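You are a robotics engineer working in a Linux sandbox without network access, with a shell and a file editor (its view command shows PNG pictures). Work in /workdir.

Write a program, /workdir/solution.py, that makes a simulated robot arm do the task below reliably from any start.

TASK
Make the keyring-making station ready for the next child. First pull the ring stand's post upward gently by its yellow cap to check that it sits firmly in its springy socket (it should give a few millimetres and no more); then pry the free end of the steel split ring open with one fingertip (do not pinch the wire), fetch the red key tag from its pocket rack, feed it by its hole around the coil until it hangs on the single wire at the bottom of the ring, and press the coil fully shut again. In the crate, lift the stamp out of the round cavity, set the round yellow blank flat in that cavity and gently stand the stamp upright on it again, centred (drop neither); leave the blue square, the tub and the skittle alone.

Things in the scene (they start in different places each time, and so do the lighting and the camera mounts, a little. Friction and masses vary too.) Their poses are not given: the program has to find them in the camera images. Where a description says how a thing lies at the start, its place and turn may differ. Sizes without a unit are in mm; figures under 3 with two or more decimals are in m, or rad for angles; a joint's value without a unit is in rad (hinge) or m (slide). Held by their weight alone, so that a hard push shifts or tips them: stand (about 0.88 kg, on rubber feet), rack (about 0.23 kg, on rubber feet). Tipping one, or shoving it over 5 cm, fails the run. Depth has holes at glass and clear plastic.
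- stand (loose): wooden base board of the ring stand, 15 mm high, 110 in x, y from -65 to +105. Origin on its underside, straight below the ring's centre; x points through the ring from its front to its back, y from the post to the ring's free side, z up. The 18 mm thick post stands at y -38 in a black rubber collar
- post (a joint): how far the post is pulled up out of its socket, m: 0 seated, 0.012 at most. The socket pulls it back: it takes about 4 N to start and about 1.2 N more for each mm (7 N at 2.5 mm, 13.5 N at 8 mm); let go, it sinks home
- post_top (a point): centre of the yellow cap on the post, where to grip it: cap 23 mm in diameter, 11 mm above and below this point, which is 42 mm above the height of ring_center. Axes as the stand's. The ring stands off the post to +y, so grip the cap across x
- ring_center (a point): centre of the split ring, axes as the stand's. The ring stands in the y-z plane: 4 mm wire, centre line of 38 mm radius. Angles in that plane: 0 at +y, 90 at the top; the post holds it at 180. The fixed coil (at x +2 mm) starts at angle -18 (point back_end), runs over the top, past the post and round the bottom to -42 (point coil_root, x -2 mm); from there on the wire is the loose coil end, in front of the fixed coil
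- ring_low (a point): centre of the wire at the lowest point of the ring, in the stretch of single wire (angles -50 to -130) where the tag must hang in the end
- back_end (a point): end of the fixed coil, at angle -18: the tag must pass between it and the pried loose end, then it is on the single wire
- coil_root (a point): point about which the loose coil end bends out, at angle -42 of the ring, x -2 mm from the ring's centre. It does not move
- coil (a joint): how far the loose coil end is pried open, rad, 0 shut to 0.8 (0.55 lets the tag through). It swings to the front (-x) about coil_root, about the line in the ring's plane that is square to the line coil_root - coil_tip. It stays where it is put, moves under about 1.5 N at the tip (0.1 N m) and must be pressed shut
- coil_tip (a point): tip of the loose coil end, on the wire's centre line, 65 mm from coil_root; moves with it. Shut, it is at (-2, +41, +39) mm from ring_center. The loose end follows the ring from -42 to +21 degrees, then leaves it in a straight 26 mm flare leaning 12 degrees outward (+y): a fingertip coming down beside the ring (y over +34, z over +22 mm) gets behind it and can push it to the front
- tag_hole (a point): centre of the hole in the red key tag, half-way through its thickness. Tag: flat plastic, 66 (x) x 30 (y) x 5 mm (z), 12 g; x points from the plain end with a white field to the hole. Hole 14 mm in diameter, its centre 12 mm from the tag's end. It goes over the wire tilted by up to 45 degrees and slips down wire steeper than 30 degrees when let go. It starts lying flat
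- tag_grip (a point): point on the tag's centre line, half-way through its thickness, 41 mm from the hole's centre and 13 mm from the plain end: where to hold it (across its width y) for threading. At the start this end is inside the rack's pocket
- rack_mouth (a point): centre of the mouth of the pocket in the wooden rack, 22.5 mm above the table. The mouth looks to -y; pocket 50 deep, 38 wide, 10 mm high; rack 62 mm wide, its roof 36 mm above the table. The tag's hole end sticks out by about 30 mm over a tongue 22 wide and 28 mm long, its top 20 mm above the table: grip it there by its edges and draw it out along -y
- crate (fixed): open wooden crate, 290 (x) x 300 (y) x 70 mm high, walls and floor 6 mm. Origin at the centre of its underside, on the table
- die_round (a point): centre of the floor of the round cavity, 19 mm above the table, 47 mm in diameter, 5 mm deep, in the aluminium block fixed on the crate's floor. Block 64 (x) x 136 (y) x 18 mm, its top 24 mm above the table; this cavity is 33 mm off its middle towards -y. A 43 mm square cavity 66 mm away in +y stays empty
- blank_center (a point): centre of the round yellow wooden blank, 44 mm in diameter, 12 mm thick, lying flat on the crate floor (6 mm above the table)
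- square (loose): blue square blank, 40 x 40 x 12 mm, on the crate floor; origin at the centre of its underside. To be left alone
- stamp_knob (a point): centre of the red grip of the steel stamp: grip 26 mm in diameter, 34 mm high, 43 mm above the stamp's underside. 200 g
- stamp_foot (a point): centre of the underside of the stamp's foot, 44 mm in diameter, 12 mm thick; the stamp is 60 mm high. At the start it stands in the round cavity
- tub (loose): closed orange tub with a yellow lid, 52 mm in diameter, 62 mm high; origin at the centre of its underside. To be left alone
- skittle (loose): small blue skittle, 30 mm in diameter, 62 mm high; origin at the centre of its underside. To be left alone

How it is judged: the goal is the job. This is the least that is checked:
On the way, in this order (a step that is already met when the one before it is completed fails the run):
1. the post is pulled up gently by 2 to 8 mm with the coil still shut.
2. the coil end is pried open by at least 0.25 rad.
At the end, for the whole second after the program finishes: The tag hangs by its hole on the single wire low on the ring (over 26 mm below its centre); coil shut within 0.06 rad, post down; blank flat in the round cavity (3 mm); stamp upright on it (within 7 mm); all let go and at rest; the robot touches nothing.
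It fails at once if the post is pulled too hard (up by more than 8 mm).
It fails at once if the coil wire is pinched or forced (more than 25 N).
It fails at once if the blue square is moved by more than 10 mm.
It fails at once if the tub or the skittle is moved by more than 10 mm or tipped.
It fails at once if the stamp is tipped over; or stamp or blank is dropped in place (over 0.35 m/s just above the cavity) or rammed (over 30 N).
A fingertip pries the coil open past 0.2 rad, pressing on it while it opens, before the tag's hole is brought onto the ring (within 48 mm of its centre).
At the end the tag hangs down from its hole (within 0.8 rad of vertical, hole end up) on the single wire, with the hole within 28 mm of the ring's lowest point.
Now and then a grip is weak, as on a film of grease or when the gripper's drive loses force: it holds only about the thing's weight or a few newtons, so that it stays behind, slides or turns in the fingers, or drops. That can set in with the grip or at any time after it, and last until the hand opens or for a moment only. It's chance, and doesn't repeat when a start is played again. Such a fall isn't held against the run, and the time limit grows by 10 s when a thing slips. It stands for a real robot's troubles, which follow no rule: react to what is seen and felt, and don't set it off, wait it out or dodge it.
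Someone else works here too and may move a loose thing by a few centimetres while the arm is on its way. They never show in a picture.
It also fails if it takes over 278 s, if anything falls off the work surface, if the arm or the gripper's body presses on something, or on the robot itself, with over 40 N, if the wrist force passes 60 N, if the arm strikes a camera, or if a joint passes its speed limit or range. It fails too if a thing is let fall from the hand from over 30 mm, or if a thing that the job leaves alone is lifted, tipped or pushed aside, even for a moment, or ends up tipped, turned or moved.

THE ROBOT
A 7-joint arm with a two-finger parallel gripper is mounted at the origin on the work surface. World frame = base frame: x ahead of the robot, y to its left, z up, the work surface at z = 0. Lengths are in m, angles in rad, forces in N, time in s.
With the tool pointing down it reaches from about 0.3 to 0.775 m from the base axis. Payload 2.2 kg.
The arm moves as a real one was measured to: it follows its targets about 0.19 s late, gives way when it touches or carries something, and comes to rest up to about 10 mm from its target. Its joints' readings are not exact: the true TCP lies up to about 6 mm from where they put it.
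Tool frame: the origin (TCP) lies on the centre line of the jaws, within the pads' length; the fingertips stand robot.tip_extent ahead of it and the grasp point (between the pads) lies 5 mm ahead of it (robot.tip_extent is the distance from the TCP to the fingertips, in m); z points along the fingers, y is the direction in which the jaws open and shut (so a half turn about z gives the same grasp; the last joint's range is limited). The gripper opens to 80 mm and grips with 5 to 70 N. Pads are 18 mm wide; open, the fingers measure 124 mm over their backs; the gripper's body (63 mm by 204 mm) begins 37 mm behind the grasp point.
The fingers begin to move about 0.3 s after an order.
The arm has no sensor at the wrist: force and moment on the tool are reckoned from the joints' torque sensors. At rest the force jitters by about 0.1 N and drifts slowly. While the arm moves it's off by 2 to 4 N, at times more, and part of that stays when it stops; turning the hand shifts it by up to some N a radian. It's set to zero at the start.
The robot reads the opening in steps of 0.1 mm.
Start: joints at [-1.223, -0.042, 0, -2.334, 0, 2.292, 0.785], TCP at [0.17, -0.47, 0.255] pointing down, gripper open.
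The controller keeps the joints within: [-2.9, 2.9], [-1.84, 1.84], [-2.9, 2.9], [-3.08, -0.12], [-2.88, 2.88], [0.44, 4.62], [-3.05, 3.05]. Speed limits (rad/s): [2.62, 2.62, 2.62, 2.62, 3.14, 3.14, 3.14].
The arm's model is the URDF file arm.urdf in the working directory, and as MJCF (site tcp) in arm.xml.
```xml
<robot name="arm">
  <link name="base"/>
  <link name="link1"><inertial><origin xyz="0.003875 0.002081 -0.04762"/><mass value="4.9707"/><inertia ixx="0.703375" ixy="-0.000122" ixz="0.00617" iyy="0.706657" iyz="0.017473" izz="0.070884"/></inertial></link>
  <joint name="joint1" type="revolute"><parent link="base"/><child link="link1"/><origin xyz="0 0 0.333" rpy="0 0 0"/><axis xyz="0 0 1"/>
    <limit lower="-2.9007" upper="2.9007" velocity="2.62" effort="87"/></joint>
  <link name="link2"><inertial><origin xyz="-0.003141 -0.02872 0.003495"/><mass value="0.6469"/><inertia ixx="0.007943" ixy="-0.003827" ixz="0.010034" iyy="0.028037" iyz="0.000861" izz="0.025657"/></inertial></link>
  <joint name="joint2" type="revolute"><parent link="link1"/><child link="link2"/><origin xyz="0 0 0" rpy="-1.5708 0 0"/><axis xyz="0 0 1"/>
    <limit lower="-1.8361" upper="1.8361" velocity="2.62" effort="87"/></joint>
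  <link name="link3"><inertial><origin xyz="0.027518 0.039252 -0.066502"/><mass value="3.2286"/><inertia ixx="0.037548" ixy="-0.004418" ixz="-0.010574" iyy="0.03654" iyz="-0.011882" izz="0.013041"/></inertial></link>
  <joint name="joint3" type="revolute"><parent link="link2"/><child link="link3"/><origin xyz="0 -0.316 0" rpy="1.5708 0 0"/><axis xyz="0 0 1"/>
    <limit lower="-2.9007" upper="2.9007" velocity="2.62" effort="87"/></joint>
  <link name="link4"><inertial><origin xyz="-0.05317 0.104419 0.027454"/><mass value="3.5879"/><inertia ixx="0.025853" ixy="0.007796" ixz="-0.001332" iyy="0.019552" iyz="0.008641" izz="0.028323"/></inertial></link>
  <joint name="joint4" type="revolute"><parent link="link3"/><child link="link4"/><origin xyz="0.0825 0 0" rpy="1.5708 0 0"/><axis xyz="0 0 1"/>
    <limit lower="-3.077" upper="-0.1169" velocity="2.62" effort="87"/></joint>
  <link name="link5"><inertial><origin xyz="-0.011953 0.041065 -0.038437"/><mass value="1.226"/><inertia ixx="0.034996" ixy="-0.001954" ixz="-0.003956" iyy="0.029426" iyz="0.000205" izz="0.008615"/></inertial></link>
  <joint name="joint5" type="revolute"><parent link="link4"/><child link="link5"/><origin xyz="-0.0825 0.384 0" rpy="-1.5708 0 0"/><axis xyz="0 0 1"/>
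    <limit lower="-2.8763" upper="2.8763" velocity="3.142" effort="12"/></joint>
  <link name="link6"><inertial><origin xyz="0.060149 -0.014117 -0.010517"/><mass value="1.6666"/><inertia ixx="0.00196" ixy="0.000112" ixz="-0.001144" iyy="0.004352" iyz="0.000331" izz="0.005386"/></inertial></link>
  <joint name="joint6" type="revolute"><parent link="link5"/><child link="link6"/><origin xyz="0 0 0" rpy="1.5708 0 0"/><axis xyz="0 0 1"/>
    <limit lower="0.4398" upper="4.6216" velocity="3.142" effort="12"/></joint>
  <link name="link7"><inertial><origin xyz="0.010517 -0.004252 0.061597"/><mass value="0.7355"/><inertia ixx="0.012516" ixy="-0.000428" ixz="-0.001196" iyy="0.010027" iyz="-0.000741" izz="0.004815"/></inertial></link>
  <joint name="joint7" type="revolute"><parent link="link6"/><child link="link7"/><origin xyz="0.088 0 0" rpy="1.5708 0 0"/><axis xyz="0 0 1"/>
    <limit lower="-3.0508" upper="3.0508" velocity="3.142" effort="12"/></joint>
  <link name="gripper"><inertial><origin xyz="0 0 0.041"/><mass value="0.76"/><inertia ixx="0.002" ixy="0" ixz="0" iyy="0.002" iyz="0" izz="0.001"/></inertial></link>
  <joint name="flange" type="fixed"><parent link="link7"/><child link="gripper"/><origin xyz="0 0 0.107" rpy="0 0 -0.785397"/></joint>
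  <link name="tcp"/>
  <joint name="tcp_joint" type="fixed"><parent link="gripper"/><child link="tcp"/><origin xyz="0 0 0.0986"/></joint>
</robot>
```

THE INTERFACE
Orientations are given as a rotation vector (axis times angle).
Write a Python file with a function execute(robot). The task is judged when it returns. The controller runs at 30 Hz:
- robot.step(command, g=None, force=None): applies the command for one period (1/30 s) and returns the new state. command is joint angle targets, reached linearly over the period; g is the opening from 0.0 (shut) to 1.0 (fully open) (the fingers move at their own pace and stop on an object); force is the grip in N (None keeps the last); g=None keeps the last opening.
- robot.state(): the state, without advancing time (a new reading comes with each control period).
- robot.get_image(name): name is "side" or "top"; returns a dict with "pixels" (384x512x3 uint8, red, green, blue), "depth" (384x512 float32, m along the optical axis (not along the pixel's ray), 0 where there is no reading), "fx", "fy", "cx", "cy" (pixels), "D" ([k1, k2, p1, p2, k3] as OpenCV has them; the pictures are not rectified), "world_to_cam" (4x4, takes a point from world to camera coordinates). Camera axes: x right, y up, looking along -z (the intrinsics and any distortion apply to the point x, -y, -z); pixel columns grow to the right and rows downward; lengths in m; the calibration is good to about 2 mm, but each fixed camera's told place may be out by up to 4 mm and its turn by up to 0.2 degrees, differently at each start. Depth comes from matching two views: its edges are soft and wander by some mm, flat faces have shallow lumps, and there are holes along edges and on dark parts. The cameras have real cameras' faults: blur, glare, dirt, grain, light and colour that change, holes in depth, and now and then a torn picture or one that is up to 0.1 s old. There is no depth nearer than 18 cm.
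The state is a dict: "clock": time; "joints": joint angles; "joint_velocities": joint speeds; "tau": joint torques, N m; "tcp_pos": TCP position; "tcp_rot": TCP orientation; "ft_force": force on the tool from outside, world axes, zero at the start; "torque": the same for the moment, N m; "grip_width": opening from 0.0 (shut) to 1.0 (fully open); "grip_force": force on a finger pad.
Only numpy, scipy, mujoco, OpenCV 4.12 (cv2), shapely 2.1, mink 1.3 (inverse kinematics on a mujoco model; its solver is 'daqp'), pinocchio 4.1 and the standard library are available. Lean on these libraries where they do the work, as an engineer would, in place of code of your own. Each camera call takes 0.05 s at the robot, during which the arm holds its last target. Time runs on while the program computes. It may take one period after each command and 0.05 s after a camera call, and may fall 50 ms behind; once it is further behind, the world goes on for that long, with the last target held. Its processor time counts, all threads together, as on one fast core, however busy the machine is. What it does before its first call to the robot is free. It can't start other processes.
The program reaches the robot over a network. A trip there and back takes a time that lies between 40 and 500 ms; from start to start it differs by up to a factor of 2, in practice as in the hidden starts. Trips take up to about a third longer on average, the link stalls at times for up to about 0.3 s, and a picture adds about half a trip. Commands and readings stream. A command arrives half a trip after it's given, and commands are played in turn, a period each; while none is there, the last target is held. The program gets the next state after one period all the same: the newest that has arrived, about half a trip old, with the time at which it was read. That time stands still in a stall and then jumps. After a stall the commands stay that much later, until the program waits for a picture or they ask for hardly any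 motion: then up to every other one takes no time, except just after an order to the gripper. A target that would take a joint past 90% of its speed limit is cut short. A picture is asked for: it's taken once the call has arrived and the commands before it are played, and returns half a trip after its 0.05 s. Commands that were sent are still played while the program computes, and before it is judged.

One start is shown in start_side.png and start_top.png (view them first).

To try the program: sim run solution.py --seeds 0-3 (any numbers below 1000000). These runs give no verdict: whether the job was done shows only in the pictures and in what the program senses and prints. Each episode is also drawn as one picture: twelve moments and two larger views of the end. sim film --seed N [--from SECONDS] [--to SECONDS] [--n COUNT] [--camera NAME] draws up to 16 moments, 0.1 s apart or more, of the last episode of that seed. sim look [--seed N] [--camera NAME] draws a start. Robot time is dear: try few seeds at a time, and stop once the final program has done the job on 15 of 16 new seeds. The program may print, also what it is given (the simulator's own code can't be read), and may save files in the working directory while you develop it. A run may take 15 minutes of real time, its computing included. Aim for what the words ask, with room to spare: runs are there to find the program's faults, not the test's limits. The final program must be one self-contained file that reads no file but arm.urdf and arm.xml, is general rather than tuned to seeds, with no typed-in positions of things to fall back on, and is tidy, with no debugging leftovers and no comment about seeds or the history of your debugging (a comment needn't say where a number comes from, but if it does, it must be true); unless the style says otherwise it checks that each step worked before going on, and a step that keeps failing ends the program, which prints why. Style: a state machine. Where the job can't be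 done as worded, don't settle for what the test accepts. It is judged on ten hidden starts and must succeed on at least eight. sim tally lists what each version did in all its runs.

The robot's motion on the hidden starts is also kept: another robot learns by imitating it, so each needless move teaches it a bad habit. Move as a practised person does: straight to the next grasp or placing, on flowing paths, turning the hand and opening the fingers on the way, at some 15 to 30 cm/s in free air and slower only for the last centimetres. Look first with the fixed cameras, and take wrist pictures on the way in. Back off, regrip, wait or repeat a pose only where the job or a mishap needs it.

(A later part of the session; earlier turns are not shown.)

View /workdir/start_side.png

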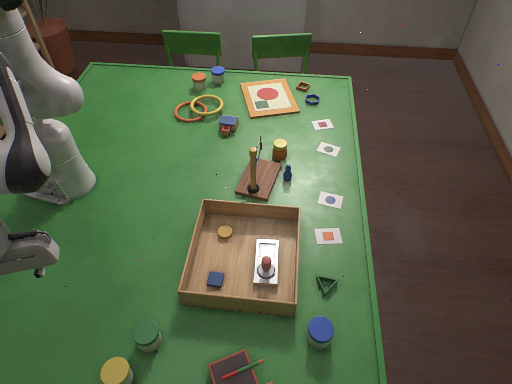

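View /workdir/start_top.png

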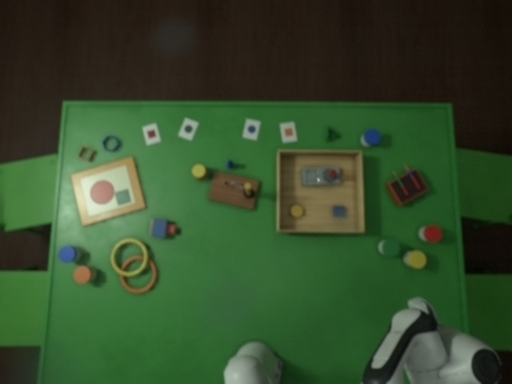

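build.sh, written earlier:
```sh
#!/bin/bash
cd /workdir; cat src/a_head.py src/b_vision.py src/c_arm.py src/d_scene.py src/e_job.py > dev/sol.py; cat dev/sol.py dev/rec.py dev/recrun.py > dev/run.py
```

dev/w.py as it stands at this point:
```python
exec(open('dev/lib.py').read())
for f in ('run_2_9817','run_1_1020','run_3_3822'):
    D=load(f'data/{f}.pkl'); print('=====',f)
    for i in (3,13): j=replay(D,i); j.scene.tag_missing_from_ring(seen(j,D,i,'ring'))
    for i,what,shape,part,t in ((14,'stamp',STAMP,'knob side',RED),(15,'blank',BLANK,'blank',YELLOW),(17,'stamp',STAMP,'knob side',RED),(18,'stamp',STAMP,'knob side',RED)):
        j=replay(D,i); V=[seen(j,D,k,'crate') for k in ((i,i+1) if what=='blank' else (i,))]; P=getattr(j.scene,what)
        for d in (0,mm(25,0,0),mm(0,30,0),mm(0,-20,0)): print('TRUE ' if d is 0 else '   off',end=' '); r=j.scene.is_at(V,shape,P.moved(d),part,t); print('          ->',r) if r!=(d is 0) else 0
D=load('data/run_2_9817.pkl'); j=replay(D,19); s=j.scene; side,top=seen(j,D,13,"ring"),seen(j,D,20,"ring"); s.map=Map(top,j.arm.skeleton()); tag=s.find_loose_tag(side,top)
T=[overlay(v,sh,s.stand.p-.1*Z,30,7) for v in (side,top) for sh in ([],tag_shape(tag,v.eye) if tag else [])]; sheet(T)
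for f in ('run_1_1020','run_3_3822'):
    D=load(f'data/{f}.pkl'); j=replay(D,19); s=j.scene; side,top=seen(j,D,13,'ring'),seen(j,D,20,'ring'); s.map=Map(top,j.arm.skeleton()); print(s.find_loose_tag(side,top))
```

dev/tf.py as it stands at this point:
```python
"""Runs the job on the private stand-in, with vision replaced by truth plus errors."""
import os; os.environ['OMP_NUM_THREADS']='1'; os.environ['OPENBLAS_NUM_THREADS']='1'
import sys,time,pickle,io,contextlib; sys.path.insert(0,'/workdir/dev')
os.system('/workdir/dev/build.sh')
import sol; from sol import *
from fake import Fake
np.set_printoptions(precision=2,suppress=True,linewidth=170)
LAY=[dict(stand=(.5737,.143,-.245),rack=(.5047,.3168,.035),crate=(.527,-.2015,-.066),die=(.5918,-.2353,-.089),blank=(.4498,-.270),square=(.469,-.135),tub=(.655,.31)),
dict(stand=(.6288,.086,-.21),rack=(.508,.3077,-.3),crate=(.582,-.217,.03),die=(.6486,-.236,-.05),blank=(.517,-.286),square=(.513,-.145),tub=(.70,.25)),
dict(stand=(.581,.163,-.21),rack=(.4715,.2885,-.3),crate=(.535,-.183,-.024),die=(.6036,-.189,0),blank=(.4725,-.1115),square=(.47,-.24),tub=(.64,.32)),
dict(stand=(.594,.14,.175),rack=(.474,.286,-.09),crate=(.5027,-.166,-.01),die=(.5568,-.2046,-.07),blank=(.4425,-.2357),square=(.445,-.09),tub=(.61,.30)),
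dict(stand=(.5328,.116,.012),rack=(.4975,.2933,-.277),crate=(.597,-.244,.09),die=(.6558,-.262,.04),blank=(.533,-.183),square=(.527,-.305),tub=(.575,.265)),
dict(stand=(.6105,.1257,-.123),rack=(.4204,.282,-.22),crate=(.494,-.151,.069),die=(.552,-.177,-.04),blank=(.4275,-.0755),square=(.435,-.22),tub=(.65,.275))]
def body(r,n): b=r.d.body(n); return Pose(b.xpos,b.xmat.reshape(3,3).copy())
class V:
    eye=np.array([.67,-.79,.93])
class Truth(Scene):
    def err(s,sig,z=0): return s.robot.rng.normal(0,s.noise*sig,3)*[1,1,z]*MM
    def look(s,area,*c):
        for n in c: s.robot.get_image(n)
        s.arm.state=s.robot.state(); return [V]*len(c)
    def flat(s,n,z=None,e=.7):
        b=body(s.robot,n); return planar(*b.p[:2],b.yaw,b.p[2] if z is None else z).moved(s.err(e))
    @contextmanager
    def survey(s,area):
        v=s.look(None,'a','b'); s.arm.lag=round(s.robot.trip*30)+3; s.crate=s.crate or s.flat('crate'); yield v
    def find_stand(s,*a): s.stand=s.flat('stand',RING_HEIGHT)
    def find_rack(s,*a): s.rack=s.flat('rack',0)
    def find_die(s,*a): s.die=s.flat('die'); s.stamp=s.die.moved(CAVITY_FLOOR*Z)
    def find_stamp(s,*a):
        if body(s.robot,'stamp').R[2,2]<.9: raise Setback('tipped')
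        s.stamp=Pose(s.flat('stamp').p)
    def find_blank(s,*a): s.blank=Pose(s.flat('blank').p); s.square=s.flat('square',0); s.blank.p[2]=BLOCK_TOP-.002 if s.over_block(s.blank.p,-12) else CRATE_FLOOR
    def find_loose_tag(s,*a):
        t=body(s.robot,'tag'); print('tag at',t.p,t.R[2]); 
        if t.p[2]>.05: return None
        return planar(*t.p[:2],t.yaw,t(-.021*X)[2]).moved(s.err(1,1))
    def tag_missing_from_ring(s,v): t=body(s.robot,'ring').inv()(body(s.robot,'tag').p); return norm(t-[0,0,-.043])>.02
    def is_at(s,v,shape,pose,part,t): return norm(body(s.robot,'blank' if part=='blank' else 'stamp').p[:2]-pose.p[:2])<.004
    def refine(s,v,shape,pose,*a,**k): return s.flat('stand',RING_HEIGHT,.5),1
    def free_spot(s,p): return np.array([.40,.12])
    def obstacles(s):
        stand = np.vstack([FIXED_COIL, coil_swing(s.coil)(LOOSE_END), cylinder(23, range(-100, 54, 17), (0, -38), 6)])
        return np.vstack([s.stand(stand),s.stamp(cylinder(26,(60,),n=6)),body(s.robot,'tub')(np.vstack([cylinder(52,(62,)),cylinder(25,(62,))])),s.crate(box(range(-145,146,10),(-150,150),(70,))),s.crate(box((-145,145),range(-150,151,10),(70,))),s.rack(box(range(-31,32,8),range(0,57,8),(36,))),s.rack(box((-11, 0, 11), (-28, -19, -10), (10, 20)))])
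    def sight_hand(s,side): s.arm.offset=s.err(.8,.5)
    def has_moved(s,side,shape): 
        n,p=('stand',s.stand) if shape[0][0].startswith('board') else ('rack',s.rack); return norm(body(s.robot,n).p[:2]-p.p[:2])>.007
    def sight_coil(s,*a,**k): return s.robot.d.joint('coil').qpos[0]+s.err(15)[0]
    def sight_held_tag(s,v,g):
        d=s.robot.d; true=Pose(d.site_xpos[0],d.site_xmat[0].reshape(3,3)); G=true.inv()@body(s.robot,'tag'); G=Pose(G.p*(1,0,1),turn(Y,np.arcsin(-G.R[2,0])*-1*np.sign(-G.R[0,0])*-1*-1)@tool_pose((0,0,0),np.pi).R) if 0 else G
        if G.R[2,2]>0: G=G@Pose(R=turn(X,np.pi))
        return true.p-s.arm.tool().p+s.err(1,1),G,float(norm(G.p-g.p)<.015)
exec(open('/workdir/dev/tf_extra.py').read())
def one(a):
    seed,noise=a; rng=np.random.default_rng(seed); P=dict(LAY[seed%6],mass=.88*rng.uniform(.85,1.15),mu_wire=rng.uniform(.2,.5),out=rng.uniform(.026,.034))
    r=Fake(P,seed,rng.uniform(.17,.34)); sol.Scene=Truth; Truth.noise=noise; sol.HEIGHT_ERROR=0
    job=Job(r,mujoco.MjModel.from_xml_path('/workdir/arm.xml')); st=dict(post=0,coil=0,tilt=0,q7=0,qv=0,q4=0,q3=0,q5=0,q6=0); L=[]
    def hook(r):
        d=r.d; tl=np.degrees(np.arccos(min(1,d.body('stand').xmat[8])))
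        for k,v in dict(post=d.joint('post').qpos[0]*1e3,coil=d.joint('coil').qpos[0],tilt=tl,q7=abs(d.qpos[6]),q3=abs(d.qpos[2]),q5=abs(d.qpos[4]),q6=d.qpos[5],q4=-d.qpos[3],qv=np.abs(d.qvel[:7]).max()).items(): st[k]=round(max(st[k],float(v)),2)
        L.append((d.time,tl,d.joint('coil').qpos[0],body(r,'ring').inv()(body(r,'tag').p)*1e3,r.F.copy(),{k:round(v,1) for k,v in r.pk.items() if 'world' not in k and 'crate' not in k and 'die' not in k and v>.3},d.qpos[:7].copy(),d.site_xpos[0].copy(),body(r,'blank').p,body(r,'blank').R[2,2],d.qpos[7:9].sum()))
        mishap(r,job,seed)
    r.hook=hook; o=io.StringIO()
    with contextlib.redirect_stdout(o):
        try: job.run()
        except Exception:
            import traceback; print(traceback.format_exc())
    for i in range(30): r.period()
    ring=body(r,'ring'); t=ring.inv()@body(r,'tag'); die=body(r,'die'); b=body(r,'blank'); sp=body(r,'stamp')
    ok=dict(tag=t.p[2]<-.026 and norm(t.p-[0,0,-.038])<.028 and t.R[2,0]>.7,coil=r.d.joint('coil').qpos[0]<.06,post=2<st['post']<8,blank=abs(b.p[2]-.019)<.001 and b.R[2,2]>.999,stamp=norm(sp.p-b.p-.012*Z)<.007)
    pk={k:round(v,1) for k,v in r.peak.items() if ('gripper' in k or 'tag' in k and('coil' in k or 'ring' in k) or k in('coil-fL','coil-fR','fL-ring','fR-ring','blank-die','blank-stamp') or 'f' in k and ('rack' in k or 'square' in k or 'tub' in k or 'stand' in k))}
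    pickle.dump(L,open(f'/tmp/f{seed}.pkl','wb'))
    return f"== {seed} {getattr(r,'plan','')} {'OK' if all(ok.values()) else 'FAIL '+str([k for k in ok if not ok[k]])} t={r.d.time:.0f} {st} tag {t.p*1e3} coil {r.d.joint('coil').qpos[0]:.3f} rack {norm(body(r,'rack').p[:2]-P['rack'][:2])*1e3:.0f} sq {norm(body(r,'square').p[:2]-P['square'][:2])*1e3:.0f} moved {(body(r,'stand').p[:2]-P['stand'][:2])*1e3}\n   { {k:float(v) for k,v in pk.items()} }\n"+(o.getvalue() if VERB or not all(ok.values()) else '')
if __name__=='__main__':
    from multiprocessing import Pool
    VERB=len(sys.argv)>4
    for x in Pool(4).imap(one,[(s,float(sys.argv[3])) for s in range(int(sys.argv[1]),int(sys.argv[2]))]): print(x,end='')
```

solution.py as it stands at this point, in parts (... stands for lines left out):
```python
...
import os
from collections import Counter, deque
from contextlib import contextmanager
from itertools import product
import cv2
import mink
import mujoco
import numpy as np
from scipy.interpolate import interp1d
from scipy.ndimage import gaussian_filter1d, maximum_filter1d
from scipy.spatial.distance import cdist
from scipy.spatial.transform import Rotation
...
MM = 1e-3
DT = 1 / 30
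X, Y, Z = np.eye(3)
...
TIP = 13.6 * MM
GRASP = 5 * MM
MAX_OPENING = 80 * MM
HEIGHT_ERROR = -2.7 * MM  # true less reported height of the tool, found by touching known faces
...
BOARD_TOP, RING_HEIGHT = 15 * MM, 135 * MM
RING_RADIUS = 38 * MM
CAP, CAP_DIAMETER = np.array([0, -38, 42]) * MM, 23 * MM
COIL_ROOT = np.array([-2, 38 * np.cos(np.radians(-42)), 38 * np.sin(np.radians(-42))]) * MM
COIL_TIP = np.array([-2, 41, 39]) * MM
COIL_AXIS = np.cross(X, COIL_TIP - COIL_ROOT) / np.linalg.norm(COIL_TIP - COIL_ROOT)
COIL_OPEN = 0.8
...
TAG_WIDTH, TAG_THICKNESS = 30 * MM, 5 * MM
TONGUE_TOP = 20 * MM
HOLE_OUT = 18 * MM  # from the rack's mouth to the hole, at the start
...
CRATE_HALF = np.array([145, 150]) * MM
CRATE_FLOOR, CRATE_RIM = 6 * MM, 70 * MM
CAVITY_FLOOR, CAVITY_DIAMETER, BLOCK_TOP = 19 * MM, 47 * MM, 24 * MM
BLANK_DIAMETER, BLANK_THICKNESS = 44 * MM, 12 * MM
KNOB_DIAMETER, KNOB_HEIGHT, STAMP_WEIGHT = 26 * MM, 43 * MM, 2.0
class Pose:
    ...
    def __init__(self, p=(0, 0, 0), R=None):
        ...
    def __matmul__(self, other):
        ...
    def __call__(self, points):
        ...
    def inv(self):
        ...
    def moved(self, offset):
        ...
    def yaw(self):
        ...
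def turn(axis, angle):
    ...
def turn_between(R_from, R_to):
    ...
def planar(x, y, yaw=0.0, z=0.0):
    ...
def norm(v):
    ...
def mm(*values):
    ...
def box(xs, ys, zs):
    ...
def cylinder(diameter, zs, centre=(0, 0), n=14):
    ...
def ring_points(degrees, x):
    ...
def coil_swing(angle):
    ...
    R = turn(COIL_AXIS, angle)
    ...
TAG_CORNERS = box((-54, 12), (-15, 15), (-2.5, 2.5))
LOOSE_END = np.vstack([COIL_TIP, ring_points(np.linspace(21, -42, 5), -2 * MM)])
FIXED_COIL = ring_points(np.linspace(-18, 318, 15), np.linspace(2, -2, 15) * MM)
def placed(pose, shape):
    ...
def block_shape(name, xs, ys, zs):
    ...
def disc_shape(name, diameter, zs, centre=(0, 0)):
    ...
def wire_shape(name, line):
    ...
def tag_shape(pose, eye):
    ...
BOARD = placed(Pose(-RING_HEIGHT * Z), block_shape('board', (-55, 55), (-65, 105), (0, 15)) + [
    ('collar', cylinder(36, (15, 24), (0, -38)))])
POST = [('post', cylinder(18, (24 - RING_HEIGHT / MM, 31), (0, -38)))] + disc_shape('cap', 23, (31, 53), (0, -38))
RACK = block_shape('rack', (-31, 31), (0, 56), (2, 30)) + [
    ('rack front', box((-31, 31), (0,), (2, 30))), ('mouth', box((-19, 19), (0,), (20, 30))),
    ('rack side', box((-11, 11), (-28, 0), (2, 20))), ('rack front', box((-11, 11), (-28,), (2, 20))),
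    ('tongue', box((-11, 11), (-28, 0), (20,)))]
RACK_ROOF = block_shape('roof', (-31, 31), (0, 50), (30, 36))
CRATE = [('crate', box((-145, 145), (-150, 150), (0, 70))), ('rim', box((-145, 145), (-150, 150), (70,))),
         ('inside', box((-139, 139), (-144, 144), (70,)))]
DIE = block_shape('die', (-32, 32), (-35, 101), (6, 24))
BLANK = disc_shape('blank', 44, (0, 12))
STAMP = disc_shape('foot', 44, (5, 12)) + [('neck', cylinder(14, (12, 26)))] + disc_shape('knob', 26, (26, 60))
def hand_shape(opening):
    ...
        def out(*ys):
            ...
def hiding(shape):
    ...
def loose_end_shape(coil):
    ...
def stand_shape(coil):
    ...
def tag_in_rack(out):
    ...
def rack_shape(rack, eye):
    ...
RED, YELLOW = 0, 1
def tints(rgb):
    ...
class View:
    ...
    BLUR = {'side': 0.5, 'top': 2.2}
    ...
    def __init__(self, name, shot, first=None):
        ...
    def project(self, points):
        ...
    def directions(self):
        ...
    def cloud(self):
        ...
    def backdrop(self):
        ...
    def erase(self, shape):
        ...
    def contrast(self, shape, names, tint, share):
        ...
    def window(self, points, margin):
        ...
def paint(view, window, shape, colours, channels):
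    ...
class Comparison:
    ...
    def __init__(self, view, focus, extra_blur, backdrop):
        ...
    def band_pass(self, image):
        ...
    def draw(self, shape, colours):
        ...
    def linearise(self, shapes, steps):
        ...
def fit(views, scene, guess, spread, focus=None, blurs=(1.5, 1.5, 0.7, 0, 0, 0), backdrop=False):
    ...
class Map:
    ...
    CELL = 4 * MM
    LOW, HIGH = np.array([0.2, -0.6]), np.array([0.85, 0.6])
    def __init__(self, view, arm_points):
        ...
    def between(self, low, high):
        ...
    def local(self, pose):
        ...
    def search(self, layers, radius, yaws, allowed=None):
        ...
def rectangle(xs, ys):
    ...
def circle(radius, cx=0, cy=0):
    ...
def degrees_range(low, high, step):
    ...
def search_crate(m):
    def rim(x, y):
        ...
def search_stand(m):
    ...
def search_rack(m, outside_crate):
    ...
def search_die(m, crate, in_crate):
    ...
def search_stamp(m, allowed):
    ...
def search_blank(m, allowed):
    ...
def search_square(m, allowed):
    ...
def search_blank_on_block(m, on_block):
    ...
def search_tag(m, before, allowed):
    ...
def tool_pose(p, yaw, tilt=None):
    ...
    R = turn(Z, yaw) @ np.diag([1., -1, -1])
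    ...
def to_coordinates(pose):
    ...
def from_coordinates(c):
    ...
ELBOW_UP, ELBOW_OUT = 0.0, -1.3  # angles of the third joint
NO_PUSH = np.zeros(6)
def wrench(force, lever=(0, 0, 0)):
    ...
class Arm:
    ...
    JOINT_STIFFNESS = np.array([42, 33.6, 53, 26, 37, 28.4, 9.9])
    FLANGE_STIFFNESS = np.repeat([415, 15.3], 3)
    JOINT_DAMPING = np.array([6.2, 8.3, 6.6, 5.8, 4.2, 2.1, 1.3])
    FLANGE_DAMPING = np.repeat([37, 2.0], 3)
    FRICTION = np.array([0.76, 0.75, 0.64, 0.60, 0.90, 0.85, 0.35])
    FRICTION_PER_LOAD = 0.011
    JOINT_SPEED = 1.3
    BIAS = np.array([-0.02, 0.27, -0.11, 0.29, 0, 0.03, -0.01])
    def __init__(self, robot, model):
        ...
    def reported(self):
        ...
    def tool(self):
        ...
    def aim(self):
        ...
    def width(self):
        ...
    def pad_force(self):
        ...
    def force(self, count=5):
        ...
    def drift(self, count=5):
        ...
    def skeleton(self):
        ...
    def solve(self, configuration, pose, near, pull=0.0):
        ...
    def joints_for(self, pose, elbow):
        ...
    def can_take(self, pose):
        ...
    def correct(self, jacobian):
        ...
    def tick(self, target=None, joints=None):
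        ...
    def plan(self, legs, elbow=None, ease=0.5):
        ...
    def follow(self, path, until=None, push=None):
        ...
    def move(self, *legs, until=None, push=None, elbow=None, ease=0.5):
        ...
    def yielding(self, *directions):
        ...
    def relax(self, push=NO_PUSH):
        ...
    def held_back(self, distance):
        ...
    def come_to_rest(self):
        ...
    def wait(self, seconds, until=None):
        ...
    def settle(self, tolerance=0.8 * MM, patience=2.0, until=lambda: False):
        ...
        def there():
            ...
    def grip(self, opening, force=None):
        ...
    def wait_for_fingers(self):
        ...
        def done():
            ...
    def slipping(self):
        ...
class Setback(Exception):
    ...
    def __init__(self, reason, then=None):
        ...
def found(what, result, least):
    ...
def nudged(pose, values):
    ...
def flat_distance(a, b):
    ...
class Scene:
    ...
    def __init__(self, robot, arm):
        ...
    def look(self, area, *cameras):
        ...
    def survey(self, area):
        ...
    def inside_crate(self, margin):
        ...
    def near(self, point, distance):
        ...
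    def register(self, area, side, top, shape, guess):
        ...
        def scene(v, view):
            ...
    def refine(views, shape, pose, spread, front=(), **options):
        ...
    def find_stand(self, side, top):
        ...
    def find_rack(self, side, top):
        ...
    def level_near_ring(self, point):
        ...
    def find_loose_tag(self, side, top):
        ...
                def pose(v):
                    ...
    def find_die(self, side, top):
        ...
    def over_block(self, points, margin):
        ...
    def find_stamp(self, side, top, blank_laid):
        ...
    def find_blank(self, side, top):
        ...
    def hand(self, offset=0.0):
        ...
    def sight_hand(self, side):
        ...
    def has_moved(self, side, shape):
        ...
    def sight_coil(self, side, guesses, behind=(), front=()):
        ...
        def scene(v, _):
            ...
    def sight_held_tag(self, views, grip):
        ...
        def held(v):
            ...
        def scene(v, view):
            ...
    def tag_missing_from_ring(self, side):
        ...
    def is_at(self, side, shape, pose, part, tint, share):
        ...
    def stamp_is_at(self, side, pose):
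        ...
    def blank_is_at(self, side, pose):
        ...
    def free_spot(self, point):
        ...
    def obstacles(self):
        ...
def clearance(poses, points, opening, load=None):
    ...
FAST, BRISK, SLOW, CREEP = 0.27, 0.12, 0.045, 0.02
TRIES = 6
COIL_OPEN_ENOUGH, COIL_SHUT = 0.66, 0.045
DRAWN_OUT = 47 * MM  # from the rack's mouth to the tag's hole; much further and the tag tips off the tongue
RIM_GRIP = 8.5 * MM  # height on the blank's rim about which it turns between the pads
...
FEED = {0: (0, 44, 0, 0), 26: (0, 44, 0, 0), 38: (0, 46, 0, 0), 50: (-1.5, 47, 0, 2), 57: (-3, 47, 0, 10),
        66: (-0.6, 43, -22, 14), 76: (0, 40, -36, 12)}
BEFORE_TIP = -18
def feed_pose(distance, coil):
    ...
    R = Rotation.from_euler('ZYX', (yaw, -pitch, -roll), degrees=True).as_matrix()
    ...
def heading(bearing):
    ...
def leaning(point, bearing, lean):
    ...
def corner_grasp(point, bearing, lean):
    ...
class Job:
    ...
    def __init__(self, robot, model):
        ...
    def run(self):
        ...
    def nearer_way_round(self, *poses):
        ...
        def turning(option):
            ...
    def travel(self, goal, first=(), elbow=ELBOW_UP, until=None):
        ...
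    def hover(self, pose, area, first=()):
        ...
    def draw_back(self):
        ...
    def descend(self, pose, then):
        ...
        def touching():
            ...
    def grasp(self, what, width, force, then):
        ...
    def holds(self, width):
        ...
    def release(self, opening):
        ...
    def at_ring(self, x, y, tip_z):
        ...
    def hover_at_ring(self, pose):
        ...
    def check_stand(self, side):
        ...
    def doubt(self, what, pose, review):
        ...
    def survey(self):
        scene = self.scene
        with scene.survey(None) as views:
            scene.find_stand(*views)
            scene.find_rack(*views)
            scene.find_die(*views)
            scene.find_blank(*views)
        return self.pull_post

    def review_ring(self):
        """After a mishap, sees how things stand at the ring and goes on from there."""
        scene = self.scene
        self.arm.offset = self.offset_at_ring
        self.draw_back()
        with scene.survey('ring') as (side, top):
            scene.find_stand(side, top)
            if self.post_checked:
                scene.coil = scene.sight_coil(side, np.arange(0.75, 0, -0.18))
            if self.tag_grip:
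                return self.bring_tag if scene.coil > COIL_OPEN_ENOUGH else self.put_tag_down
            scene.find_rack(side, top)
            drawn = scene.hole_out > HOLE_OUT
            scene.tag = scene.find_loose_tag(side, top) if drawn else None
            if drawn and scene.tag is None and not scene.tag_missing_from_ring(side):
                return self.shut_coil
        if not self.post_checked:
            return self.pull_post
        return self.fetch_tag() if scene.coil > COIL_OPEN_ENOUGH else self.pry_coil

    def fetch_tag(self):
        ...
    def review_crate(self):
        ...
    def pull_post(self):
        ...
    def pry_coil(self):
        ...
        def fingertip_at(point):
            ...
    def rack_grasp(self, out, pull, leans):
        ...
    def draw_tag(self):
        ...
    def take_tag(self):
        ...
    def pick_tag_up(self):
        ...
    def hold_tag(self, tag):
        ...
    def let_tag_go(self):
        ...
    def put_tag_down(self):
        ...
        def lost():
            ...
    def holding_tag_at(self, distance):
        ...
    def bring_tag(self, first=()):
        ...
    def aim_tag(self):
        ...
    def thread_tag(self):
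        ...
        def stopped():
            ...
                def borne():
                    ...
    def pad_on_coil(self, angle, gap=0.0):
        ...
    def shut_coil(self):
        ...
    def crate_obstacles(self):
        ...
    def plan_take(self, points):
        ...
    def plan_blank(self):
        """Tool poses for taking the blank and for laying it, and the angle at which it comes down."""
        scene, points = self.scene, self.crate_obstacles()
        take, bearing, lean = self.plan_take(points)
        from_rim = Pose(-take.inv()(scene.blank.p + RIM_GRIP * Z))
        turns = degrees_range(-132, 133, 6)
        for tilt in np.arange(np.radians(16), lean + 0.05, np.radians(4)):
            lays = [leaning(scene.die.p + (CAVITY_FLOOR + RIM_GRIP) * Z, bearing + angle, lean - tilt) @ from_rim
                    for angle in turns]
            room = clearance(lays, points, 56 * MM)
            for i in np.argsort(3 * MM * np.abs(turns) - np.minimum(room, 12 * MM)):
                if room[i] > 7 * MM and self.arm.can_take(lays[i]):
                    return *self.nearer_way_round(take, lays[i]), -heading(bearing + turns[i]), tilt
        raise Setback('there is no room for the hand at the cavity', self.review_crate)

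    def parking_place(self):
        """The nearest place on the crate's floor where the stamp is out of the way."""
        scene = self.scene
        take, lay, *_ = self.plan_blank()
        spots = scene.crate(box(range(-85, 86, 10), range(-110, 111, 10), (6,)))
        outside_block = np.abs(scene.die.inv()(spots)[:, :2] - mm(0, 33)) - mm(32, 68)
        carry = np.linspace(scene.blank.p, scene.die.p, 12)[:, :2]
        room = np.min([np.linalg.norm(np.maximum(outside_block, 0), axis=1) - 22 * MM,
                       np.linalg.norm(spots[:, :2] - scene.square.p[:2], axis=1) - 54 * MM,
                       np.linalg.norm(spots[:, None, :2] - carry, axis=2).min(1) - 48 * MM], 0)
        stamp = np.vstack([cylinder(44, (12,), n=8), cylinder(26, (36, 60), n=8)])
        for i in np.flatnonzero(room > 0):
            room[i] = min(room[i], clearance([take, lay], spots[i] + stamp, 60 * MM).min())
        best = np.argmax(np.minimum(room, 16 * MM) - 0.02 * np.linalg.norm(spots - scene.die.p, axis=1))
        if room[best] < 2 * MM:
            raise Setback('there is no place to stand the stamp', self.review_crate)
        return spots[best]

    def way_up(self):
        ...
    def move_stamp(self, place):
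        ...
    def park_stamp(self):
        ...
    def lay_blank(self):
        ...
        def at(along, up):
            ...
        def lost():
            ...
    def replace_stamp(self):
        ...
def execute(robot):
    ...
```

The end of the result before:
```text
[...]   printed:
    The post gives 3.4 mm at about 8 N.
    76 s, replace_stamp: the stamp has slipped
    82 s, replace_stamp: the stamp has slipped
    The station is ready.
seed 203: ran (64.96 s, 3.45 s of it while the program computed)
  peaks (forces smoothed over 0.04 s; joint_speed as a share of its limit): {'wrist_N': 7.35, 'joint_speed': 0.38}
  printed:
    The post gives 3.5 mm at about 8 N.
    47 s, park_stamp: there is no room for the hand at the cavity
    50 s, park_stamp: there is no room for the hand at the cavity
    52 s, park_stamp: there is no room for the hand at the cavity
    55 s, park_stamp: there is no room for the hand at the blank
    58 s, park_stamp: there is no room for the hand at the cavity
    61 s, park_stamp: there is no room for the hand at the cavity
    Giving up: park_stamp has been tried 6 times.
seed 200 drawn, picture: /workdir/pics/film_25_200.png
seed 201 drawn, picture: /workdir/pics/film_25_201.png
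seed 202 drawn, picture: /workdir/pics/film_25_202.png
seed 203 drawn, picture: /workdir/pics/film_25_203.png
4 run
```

```bash
cd /workdir && export OMP_NUM_THREADS=1 OPENBLAS_NUM_THREADS=1 && cat dev/sol.py > dev/sv.py && cat >> dev/sv.py <<'E'

def execute(robot):
    import pickle
    pickle.dump([robot.get_image('top'),robot.get_image('side')],open('/workdir/data/s203.pkl','wb'))
E
timeout 60 sim run dev/sv.py --seeds 203 | head -2; cat > dev/t2.py <<'E'
exec(open('dev/lib.py').read())
j=Job(Stub(load('data/s203.pkl')),MODEL); j.survey(); s=j.scene
C=s.crate.inv(); print(s.crate.p,s.crate.yaw,'die',C(s.die.p)*1e3,s.die.p,'blank',C(s.blank.p)*1e3,'sq',C(s.square.p)*1e3)
pts=j.crate_obstacles(); take,b,lean=j.plan_take(pts); print(np.degrees([b,lean]),clearance([take],pts,.06))
fr=Pose(-take.inv()(s.blank.p+RIM_GRIP*Z))
for tilt in np.arange(np.radians(16),lean+.05,np.radians(4)):
    L=[leaning(s.die.p+(CAVITY_FLOOR+RIM_GRIP)*Z,b+a,lean-tilt)@fr for a in degrees_range(-180,180,15)]
    print(round(np.degrees(tilt)),[f"{r*1e3:.0f}{'' if j.arm.can_take(l) else 'x'}" for r,l in zip(clearance(L,pts,.056),L)])
E
timeout 60 python dev/t2.py
```

View /workdir/pics/film_25_203.png

```text
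seed 203: ran (1.92 s)
  peaks (forces smoothed over 0.04 s; joint_speed as a share of its limit): {'wrist_N': 0.04, 'joint_speed': 0.0}
[ 0.54 -0.21  0.  ] 0.0900397125689809 die [ 63.72 -60.79   0.  ] [ 0.61 -0.26  0.  ] blank [-59.75 -75.13   6.  ] sq [-68.22  66.1    0.  ]
[53.66 38.  ] [0.01]
16 ['-1', '-3', '-3', '-4', '-3', '-4x', '-4x', '-3x', '-3x', '-4x', '-2', '-2', '-3', '-3', '-4', '-3', '-4', '2x', '10x', '1x', '-3x', '-3x', '-4', '-4']
20 ['-0', '-3', '-2', '-2', '-2', '-3', '-3', '-3', '-3', '-2', '-2', '-0', '-2', '-2', '-2', '-3', '-2', '1x', '8x', '1x', '-3x', '-2x', '-2', '-2']
24 ['1', '-2', '-2', '-1', '-2', '-1', '-2', '-2', '-1', '-1', '-1', '3', '-2', '-2', '-1', '-2', '-1', '1x', '6x', '1x', '-2x', '-2x', '-1', '-2']
28 ['3', '-0', '0', '-1', '-1', '-1', '-0', '-0', '-0', '-1', '-1', '2', '-0', '-0', '-1', '-0', '-1', '1', '4', '1', '-0', '-1', '-1', '-1']
32 ['2', '0', '0', '-0', '0', '0', '1', '0', '0', '-0', '0', '2', '0', '0', '-0', '0', '-0', '1', '3', '1', '0', '0', '1', '0']
36 ['1', '1', '1', '1', '1', '1', '2', '1', '1', '1', '1', '1', '1', '1', '1', '1', '1', '1', '2', '1', '1', '1', '1', '1']
40 ['0', '0', '0', '1', '0', '1', '5', '1', '1', '0', '0', '0', '1', '1', '1', '0', '0', '0', '0', '0', '0', '0', '0', '1']
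```

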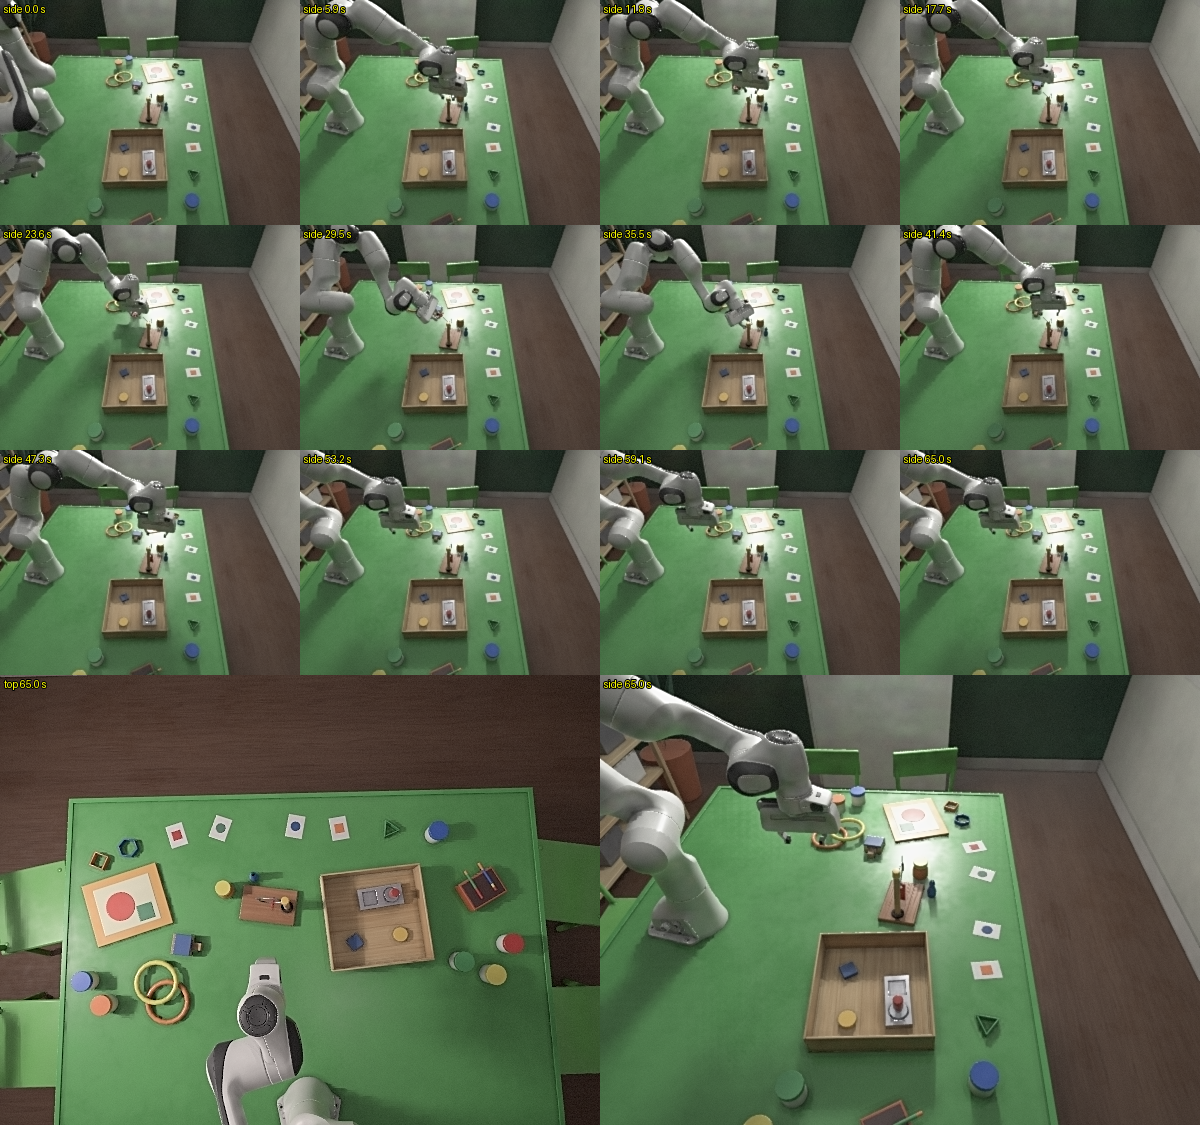

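```bash
cd /workdir && export OMP_NUM_THREADS=1 OPENBLAS_NUM_THREADS=1 && cp solution.py old/solution_v1.py && python - <<'E'
exec(open('dev/ed.py').read())
between(J,"        turns = degrees_range(-132, 133, 6)","    def parking_place",'''        turns = degrees_range(-132, 133, 6)
        plans = []
        for tilt in np.arange(np.radians(16), lean + 0.05, np.radians(4)):
            lays = [leaning(scene.die.p + (CAVITY_FLOOR + RIM_GRIP) * Z, bearing + angle, lean - tilt) @ from_rim
                    for angle in turns]
            room = clearance(lays, points, 56 * MM)
            for i in np.argsort(np.where(room > 7 * MM, 3 * MM * np.abs(turns) - np.minimum(room, 12 * MM), 1 - room)):
                if room[i] > 0 and self.arm.can_take(lays[i]):
                    plans.append((room[i], lays[i], bearing + turns[i], tilt))
                    break
            if plans and plans[-1][0] > 7 * MM:
                break
        if not plans:
            raise Setback('there is no room for the hand at the cavity', self.review_crate)
        _, lay, bearing, tilt = max(plans, key=lambda plan: plan[0])
        return *self.nearer_way_round(take, lay), -heading(bearing), tilt

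''')
s=open('dev/tf.py').read()
s=s.replace("def body(r,n)","""if os.environ.get('TIGHT'):
    b=dict(LAY[0],crate=(.54,-.21,.09),square=(.466,-.15),blank=(.487,-.290))
    LAY=[dict(b,die=(.609,-.265,.1)),dict(b,die=(.615,-.272,.1)),dict(b,die=(.609,-.265,.1),blank=(.470,-.145),square=(.487,-.285)),dict(b,die=(.600,-.270,0.05))]*2
def body(r,n)""",1).replace("def is_at(s,v,shape,pose,part,t)","def is_at(s,v,shape,pose,part,t,sh)").replace("'gripper' in k or","'gripper' in k or 'crate' in k and ('fL' in k or 'fR' in k) or")
open('dev/tf.py','w').write(s)
E
TIGHT=1 timeout 70 python dev/tf.py 0 4 1 v | sed "s/{'post.*'q6': [0-9.]*}//" | cut -c1-200 | head -40
```

```text
== 0  OK t=78  tag [ -0.96   1.4  -42.81] coil -0.001 rack 0 sq 0 moved [-0.06 -2.45]
   {'fL-ring': 60.3, 'fR-ring': 61.9, 'coil-fL': 2.0, 'ring-tag': 4.3, 'coil-fR': 4.0, 'blank-die': 10.4, 'blank-stamp': 10.3}
The post gives 3.9 mm at about 8 N.
The station is ready.
== 1  OK t=88  tag [ -0.27   2.82 -42.56] coil -0.001 rack 0 sq 0 moved [-0.96 -3.65]
   {'fL-ring': 60.7, 'fR-ring': 62.6, 'coil-fL': 1.8, 'ring-tag': 4.9, 'coil-fR': 3.5, 'blank-die': 11.0, 'blank-stamp': 10.8}
The post gives 3.3 mm at about 8 N.
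The station is ready.
== 2  OK t=81  tag [ -3.94  -0.32 -42.38] coil -0.001 rack 0 sq 0 moved [-0.91 -2.87]
   {'fL-ring': 60.4, 'fR-ring': 62.7, 'coil-fL': 2.1, 'ring-tag': 5.5, 'coil-fR': 3.6, 'blank-die': 11.2, 'blank-stamp': 11.1}
The post gives 4.0 mm at about 8 N.
The station is ready.
== 3  OK t=86  tag [ -2.88   2.25 -42.76] coil -0.001 rack 0 sq 0 moved [-1.5  -1.95]
   {'fR-ring': 62.2, 'fL-ring': 60.3, 'coil-fL': 2.0, 'ring-tag': 4.8, 'coil-fR': 3.3, 'blank-die': 11.2, 'blank-stamp': 11.0}
The post gives 5.6 mm at about 8 N.
The station is ready.
```

```bash
cd /workdir && dev/build.sh && cp dev/sol.py solution.py && timeout 230 sim run solution.py --seeds 203-210 | grep -v drawn | sed 's/peaks (.*limit)://' | cut -c1-150
```

```text
seed 203: stopped at 26.98 s: the program stopped with an error, or used up its computing time (26.98 s, 1.07 s of it while the program computed)
   {'wrist_N': 7.31, 'joint_speed': 0.24}
  printed:
    Traceback (most recent call last):
      File "/workdir/solution.py", line 1719, in execute
        Job(robot, mujoco.MjModel.from_xml_path(os.path.join(folder, 'arm.xml'))).run()
        ~~~~~~~~~~~~~~~~~~~~~~~~~~~~~~~~~~~~~~~~~~~~~~~~~~~~~~~~~~~~~~~~~~~~~~~~~~~~~^^
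      File "/workdir/solution.py", line 1127, in run
        state = state()
      File "/workdir/solution.py", line 1250, in review_ring
        scene.coil = scene.sight_coil(side, np.arange(0.75, 0, -0.18))
                     ~~~~~~~~~~~~~~~~^^^^^^^^^^^^^^^^^^^^^^^^^^^^^^^^^
      File "/workdir/solution.py", line 978, in sight_coil
        results = [fit([side], scene, (guess,), (0.15,), ('loose end',), (0.7, 0.7, 0, 0, 0), backdrop=True)
                   ~~~^^^^^^^^^^^^^^^^^^^^^^^^^^^^^^^^^^^^^^^^^^^^^^^^^^^^^^^^^^^^^^^^^^^^^^^^^^^^^^^^^^^^^^
      File "/workdir/solution.py", line 398, in fit
        terms = [c.linearise([scene(trial, c.view) for trial in trials], steps) for c in comparisons]
                 ~~~~~~~~~~~^^^^^^^^^^^^^^^^^^^^^^^^^^^^^^^^^^^^^^^^^^^^^^^^^^^
      File "/workdir/solution.py", line 361, in linearise
        masks, behind = self.draw(shapes[0], dict(zip(names, np.eye(len(names)))))
                        ~~~~~~~~~^^^^^^^^^^^^^^^^^^^^^^^^^^^^^^^^^^^^^^^^^^^^^^^^^
      File "/workdir/solution.py", line 356, in draw
        return self.band_pass(image[..., :-1]), self.band_pass((1 - image[..., -1:]) * self.backdrop)
               ~~~~~~~~~~~~~~^^^^^^^^^^^^^^^^^
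      File "/workdir/solution.py", line 348, in band_pass
        return (image - cv2.GaussianBlur(image, (0, 0), self.coarse)).reshape(*self.near.shape, -1)[self.near]
                ~~~~~~^~~~~~~~~~~~~~~~~~~~~~~~~~~~~~~~~~~~~~~~~~~~~~
    ValueError: operands could not be broadcast together with shapes (33,32,1) (33,32) 
    The post gives 3.4 mm at about 8 N.
    24 s, draw_tag: the tag has stayed behind
seed 204: ran (82.12 s, 1.87 s of it while the program computed)
   {'wrist_N': 7.29, 'joint_speed': 0.38}
  printed:
    The post gives 3.7 mm at about 8 N.
    The station is ready.
seed 205: ran (84.72 s, 1.91 s of it while the program computed)
   {'wrist_N': 7.31, 'joint_speed': 0.38}
  printed:
    The post gives 3.5 mm at about 8 N.
    The station is ready.
seed 206: ran (79.83 s, 1.85 s of it while the program computed)
   {'wrist_N': 7.28, 'joint_speed': 0.34}
  printed:
    The post gives 3.6 mm at about 8 N.
    The station is ready.
seed 207: ran (124.42 s, 5.27 s of it while the program computed)
   {'wrist_N': 7.27, 'joint_speed': 0.41}
  printed:
    1 s, survey: the two cameras disagree about the crate
    2 s, survey: the two cameras disagree about the crate
    3 s, survey: the two cameras disagree about the crate
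    5 s, survey: the two cameras disagree about the crate
    The post gives 3.5 mm at about 8 N.
    54 s, park_stamp: the stamp seems to have been moved
    92 s, replace_stamp: the stamp does not stand centred on the blank
    98 s, replace_stamp: the stamp seems to have been moved
    110 s, replace_stamp: the stamp has slipped
    119 s, replace_stamp: the stamp does not stand centred on the blank
    The station is ready.
seed 208: ran (99.88 s, 2.49 s of it while the program computed)
   {'wrist_N': 7.3, 'joint_speed': 0.47}
  printed:
    The post gives 3.4 mm at about 8 N.
    56 s, park_stamp: the stamp has slipped
    63 s, park_stamp: the stamp has slipped
    The station is ready.
seed 209: ran (105.77 s, 2.6 s of it while the program computed)
   {'wrist_N': 7.13, 'joint_speed': 0.41}
  printed:
    The post gives 3.7 mm at about 8 N.
    55 s, park_stamp: the stamp has slipped
    72 s, lay_blank: the blank has slipped
    78 s, lay_blank: the blank is not between the fingers
    The station is ready.
seed 210: ran (92.35 s, 2.52 s of it while the program computed)
   {'wrist_N': 17.18, 'joint_speed': 0.37}
  printed:
    The post gives 3.8 mm at about 8 N.
    62 s, lay_blank: a finger met something on the way down
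    The station is ready.
8 run
```

```bash
cd /workdir && export OMP_NUM_THREADS=1 OPENBLAS_NUM_THREADS=1 && cp solution.py old/solution_v2.py && python - <<'E'
exec(open('dev/ed.py').read())
sub(B,"""        return (image - cv2.GaussianBlur(image, (0, 0), self.coarse)).reshape(*self.near.shape, -1)[self.near]
""","""        detail = image - cv2.GaussianBlur(image, (0, 0), self.coarse).reshape(image.shape)
        return detail.reshape(*self.near.shape, -1)[self.near]
""")
sub(J,"""        scene = self.scene
        if scene.tag is not None:
""","""        scene = self.scene
        scene.hole_out = HOLE_OUT
        if scene.tag is not None:
""")
E
dev/build.sh; sed -i 's/s203/s207/' dev/sv.py; timeout 40 sim run dev/sv.py --seeds 207 | head -1; cat > dev/t2.py <<'E'
exec(open('dev/lib.py').read())
j=Job(Stub(load('data/s203.pkl')),MODEL); j.survey(); s=j.scene
j.draw_back=lambda:None; j.post_checked=True; s.hole_out=DRAWN_OUT
print(j.review_ring().__name__,s.coil,s.tag,s.free_spot(s.rack.p),j.review_crate().__name__)
ims=load('data/s207.pkl'); j=Job(Stub(ims),MODEL); s=j.scene
F=fit
def fit(*a,**k):
    r=F(*a,**k); print('fit',r[0]*1e3,np.round(r[1],2)); return r
try: j.survey()
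except Setback as e: print(e)
g,sc=search_die(s.map,s.crate,s.inside_crate(.025)); print(g.p,g.yaw,sc,s.crate.p,s.crate.yaw,s.shifts)
sh=placed(g,DIE+placed(Pose(CAVITY_FLOOR*Z),STAMP))
sheet([overlay(View(n,im),x,g.p,45,4) for n,im in zip(('top','side'),ims) for x in([],sh)],4)
E
timeout 60 python dev/t2.py; ls pics | grep _207
```

View /workdir/dev/all.png

```text
seed 207: ran (2.02 s)
pry_coil -0.01108427292713204 None [0.39 0.3 ] park_stamp
fit [-0.9   3.03 11.04  1.49 -0.12] [0.23 0.69]
fit [-3.98 -1.07 34.69] [0.3  0.81]
fit [  1.5    4.35 -22.06   0.9   -0.31] [0.09 0.74]
the two cameras disagree about the crate
[ 0.6  -0.28  0.  ] 0.0 0.91037863 [ 0.54 -0.26  0.  ] -0.05235987755982989 {'ring': array([0., 0., 0.])}
film_34_207.png
```

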